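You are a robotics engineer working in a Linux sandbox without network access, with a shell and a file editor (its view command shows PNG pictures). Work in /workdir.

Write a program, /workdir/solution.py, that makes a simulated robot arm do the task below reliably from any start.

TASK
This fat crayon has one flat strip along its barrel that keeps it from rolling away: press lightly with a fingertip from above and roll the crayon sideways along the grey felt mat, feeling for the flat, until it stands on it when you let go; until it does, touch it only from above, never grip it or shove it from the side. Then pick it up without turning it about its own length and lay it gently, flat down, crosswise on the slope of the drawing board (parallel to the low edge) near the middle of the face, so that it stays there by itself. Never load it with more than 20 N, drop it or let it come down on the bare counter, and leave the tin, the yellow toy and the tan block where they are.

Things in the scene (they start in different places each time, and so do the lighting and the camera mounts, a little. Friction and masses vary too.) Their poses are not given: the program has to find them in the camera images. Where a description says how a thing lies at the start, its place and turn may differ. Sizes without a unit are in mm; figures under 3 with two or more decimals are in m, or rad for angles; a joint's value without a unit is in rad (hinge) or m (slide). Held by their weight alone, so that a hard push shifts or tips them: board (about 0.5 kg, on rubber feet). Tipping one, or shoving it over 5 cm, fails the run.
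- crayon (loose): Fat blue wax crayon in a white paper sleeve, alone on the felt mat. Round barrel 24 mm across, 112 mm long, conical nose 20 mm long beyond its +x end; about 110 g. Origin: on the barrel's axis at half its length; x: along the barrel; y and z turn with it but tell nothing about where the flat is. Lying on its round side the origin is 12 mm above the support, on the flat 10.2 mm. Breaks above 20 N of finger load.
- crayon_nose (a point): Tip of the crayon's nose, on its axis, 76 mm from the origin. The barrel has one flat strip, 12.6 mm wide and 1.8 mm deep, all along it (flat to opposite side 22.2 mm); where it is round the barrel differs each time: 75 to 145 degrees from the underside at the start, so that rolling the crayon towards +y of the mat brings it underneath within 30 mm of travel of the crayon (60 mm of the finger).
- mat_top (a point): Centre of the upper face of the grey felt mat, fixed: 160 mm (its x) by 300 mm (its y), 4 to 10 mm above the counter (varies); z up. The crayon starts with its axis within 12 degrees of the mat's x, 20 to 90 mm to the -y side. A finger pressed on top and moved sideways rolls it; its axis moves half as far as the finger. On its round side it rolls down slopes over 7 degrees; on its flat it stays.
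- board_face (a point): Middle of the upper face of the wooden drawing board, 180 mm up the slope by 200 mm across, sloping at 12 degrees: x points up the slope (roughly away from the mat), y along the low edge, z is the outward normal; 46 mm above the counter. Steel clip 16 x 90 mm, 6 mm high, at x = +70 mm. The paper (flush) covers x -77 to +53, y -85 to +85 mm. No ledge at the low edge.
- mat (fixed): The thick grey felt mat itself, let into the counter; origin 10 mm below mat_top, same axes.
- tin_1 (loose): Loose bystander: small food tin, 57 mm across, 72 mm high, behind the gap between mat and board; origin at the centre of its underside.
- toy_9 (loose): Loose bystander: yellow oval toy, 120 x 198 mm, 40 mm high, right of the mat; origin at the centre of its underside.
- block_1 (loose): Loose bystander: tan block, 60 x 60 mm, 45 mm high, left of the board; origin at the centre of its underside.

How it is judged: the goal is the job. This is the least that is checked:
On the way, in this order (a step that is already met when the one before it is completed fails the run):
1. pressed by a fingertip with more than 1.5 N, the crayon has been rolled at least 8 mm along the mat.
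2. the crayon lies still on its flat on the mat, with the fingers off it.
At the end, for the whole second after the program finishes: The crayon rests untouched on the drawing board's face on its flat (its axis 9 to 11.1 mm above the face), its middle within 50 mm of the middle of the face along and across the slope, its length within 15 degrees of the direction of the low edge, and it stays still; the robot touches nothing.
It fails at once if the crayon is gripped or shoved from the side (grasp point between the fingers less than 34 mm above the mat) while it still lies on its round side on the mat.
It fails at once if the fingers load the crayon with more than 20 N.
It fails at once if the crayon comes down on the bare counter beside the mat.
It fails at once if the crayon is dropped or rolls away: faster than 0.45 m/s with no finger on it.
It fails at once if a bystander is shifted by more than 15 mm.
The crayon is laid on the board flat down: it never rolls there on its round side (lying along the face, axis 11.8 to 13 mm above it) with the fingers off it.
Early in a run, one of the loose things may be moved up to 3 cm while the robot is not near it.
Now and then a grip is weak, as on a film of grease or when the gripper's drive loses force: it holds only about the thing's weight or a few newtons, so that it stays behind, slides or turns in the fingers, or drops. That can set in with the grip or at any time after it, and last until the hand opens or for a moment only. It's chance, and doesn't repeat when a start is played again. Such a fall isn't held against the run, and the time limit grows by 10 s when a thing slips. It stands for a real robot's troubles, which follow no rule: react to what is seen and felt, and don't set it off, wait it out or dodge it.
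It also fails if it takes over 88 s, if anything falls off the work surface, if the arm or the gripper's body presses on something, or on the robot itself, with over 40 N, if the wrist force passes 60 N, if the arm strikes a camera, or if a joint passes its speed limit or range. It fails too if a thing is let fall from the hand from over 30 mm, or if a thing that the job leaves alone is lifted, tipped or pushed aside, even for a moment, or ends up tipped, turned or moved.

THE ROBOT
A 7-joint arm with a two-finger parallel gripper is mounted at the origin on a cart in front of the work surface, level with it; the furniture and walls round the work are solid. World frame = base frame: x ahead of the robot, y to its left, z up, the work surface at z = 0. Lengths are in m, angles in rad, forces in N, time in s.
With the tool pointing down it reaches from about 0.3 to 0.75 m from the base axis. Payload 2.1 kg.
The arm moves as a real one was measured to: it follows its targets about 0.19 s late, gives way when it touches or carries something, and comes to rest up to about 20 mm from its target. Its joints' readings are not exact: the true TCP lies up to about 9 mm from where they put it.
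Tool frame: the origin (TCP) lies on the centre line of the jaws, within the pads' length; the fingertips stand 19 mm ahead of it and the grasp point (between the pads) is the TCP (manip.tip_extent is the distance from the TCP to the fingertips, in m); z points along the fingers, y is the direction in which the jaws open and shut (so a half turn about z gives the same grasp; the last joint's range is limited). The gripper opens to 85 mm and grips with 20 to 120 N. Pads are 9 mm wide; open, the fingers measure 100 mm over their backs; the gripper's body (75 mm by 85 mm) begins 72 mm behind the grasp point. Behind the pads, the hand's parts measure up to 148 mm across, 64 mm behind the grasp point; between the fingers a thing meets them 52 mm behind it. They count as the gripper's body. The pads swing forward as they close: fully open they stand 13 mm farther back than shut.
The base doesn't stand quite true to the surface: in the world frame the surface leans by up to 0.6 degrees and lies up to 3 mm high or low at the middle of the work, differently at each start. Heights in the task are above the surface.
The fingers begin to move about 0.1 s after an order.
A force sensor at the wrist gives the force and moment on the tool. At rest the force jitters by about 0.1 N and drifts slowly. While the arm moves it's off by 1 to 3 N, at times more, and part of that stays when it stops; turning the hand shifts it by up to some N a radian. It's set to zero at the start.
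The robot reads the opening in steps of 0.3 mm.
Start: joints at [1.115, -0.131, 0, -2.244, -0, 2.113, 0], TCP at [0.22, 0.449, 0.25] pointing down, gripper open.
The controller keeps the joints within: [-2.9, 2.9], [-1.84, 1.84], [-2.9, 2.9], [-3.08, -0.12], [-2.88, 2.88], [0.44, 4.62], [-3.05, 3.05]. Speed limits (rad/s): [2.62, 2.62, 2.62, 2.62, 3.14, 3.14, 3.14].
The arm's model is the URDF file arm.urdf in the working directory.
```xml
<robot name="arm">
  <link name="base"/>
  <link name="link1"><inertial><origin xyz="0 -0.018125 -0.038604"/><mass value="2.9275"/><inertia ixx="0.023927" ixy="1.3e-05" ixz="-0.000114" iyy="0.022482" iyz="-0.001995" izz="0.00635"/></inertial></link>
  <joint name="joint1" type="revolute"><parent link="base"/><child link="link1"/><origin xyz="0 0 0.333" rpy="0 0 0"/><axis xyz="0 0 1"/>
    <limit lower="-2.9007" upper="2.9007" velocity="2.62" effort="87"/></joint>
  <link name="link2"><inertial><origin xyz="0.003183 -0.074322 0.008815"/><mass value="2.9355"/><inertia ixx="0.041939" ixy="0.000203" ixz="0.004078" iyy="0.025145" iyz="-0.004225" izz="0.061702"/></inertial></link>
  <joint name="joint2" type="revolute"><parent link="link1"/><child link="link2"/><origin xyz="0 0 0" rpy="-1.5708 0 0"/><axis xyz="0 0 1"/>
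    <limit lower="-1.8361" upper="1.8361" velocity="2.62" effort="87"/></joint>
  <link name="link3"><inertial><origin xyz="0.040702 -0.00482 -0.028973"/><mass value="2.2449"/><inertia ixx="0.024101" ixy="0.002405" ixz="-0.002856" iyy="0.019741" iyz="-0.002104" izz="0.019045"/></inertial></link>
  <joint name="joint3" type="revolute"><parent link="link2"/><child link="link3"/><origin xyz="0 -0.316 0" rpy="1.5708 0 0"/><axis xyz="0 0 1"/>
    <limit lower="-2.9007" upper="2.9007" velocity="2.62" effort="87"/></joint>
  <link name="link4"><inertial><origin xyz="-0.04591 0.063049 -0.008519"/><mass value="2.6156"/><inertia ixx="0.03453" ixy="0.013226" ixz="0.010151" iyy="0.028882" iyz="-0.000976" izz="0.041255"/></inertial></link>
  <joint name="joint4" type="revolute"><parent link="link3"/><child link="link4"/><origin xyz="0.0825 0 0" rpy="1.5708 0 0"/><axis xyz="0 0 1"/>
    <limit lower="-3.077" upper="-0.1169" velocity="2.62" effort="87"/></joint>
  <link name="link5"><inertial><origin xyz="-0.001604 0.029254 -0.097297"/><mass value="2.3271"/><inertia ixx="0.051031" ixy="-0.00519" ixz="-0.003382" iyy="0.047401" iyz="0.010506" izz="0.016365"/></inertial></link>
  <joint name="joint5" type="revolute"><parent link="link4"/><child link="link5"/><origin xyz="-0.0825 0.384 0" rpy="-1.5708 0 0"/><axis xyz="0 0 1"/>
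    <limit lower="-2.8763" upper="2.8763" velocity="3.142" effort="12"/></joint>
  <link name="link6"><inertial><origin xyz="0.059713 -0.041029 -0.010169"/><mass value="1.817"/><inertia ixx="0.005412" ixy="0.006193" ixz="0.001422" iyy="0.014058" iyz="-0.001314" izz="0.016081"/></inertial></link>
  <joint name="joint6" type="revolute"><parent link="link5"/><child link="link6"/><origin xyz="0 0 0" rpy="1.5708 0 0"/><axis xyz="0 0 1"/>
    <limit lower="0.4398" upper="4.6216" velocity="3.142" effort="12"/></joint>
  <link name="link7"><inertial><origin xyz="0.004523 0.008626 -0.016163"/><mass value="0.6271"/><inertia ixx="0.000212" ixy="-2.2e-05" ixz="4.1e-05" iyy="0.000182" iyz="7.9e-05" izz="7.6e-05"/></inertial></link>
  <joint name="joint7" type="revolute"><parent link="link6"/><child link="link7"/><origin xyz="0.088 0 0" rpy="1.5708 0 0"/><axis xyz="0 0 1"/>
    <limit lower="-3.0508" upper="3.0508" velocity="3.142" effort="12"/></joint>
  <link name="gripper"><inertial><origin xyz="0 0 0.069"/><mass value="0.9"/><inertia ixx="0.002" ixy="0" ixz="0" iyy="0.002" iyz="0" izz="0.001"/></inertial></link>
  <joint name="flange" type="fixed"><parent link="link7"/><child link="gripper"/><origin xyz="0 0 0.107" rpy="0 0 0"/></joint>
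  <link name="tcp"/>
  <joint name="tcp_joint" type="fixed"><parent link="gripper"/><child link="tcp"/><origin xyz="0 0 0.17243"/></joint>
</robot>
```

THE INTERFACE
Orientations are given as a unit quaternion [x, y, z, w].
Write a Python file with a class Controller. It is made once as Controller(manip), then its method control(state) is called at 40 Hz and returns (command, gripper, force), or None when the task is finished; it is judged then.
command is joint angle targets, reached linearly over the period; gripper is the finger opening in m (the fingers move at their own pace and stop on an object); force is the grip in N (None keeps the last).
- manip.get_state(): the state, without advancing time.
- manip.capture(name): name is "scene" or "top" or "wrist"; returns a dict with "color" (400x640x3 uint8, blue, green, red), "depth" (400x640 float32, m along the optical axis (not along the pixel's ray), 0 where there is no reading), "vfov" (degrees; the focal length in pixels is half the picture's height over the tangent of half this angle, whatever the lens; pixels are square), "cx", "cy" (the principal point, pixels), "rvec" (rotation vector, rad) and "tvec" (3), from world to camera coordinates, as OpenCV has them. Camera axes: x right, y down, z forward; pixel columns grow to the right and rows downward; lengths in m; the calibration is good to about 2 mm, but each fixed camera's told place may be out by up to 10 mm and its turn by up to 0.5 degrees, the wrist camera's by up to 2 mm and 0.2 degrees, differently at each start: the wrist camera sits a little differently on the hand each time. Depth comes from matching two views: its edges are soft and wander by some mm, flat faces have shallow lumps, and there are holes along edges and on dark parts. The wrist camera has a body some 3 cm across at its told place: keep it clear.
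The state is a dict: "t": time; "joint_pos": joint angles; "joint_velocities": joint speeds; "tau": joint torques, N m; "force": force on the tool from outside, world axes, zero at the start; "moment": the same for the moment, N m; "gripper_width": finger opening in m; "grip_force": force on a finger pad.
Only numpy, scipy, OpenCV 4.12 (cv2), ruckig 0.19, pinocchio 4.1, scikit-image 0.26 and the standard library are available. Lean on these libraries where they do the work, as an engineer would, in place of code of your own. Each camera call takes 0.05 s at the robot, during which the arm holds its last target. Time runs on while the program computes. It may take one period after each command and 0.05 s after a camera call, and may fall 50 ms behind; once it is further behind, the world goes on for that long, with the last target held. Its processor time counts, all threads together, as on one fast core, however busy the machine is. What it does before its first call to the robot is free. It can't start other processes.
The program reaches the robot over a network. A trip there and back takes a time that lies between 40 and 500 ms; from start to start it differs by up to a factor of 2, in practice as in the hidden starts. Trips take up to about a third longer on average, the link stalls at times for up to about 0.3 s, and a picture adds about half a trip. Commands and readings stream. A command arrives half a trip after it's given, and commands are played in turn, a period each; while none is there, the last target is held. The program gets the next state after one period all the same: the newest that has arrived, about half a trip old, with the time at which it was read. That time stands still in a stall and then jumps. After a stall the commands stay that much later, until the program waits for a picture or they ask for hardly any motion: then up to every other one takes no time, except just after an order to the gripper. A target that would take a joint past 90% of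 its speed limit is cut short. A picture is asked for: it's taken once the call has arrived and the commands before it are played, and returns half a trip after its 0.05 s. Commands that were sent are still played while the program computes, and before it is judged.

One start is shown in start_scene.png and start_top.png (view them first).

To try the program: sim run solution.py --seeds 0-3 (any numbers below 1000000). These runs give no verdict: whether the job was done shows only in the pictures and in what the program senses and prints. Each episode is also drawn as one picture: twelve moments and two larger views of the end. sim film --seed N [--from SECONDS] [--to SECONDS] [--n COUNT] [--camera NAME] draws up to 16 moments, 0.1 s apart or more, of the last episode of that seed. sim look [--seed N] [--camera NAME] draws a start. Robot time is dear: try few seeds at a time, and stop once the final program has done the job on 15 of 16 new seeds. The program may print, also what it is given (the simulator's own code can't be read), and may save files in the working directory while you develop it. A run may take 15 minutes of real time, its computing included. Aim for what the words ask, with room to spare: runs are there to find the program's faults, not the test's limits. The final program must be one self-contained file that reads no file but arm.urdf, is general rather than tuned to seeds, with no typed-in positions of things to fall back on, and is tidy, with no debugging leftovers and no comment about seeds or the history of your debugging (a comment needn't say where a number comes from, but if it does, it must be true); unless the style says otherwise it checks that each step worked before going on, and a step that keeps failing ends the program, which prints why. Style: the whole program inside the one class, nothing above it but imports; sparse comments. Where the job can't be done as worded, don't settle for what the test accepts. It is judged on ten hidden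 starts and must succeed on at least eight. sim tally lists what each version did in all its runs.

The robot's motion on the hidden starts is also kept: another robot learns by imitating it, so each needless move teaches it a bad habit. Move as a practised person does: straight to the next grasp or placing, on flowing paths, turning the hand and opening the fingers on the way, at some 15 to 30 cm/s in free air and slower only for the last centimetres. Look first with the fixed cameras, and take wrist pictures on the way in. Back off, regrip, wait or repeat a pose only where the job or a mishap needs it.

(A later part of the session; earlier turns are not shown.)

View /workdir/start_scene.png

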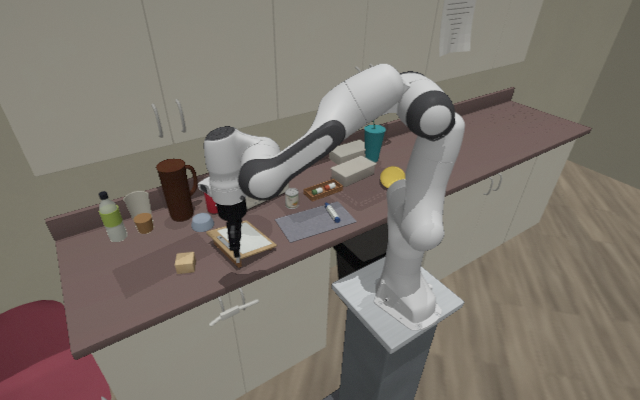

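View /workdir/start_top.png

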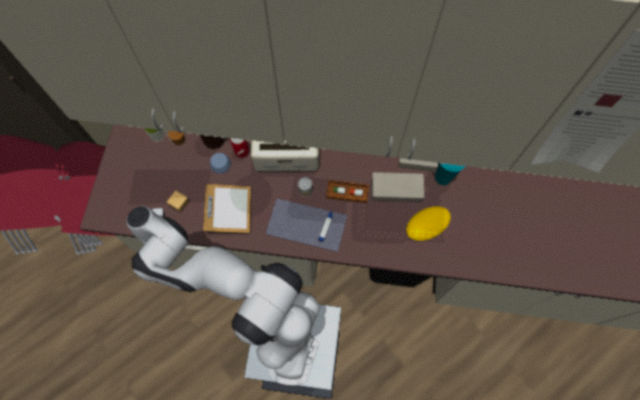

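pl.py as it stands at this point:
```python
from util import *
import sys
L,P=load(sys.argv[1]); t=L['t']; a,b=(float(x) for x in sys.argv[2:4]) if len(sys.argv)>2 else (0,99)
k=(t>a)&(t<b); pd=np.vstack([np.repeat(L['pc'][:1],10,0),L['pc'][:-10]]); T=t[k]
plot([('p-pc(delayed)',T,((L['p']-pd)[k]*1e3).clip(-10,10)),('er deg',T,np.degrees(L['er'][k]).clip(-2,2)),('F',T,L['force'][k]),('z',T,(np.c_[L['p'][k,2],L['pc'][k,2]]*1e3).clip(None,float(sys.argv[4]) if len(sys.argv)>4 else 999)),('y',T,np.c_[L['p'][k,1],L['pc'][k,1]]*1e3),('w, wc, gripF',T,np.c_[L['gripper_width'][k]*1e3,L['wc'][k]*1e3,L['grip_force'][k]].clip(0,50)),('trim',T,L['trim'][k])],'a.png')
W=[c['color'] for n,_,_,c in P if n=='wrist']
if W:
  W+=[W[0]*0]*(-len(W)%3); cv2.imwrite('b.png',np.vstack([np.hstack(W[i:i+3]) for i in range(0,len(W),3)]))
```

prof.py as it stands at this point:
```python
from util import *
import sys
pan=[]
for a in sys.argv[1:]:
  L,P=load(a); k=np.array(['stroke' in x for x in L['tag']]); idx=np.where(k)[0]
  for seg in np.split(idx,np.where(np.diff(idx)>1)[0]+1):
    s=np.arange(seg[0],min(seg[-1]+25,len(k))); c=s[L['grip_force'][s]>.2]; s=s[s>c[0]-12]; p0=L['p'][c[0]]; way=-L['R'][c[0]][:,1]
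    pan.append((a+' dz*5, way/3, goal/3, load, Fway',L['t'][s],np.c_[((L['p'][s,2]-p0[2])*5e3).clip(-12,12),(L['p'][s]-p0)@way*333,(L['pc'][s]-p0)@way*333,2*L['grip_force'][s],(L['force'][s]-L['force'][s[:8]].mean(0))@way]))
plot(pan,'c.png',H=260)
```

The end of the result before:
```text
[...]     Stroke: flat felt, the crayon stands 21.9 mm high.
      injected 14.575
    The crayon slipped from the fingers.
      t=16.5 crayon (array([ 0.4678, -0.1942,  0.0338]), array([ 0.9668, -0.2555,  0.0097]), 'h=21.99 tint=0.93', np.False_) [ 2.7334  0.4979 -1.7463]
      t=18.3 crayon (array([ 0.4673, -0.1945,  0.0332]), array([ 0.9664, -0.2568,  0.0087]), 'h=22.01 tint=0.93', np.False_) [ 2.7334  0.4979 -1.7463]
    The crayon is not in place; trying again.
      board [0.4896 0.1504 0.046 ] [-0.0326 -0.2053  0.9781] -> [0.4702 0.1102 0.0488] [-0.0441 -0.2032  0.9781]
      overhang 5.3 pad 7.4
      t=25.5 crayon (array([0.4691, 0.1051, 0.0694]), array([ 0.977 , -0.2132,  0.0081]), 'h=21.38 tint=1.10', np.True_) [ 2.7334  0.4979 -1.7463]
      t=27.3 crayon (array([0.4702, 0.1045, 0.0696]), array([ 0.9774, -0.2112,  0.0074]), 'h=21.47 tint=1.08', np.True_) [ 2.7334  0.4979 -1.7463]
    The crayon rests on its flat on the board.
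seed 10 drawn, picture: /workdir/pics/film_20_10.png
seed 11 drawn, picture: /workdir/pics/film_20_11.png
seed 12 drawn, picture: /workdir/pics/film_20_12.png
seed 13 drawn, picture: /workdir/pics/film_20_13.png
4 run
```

```bash
cd /workdir; python3 pl.py 1782 13 22; cp b.png d.png; python3 pl.py 1784 19 25 75; python3 prof.py 1780 1782
```

View /workdir/d.png

View /workdir/a.png

View /workdir/b.png

View /workdir/c.png

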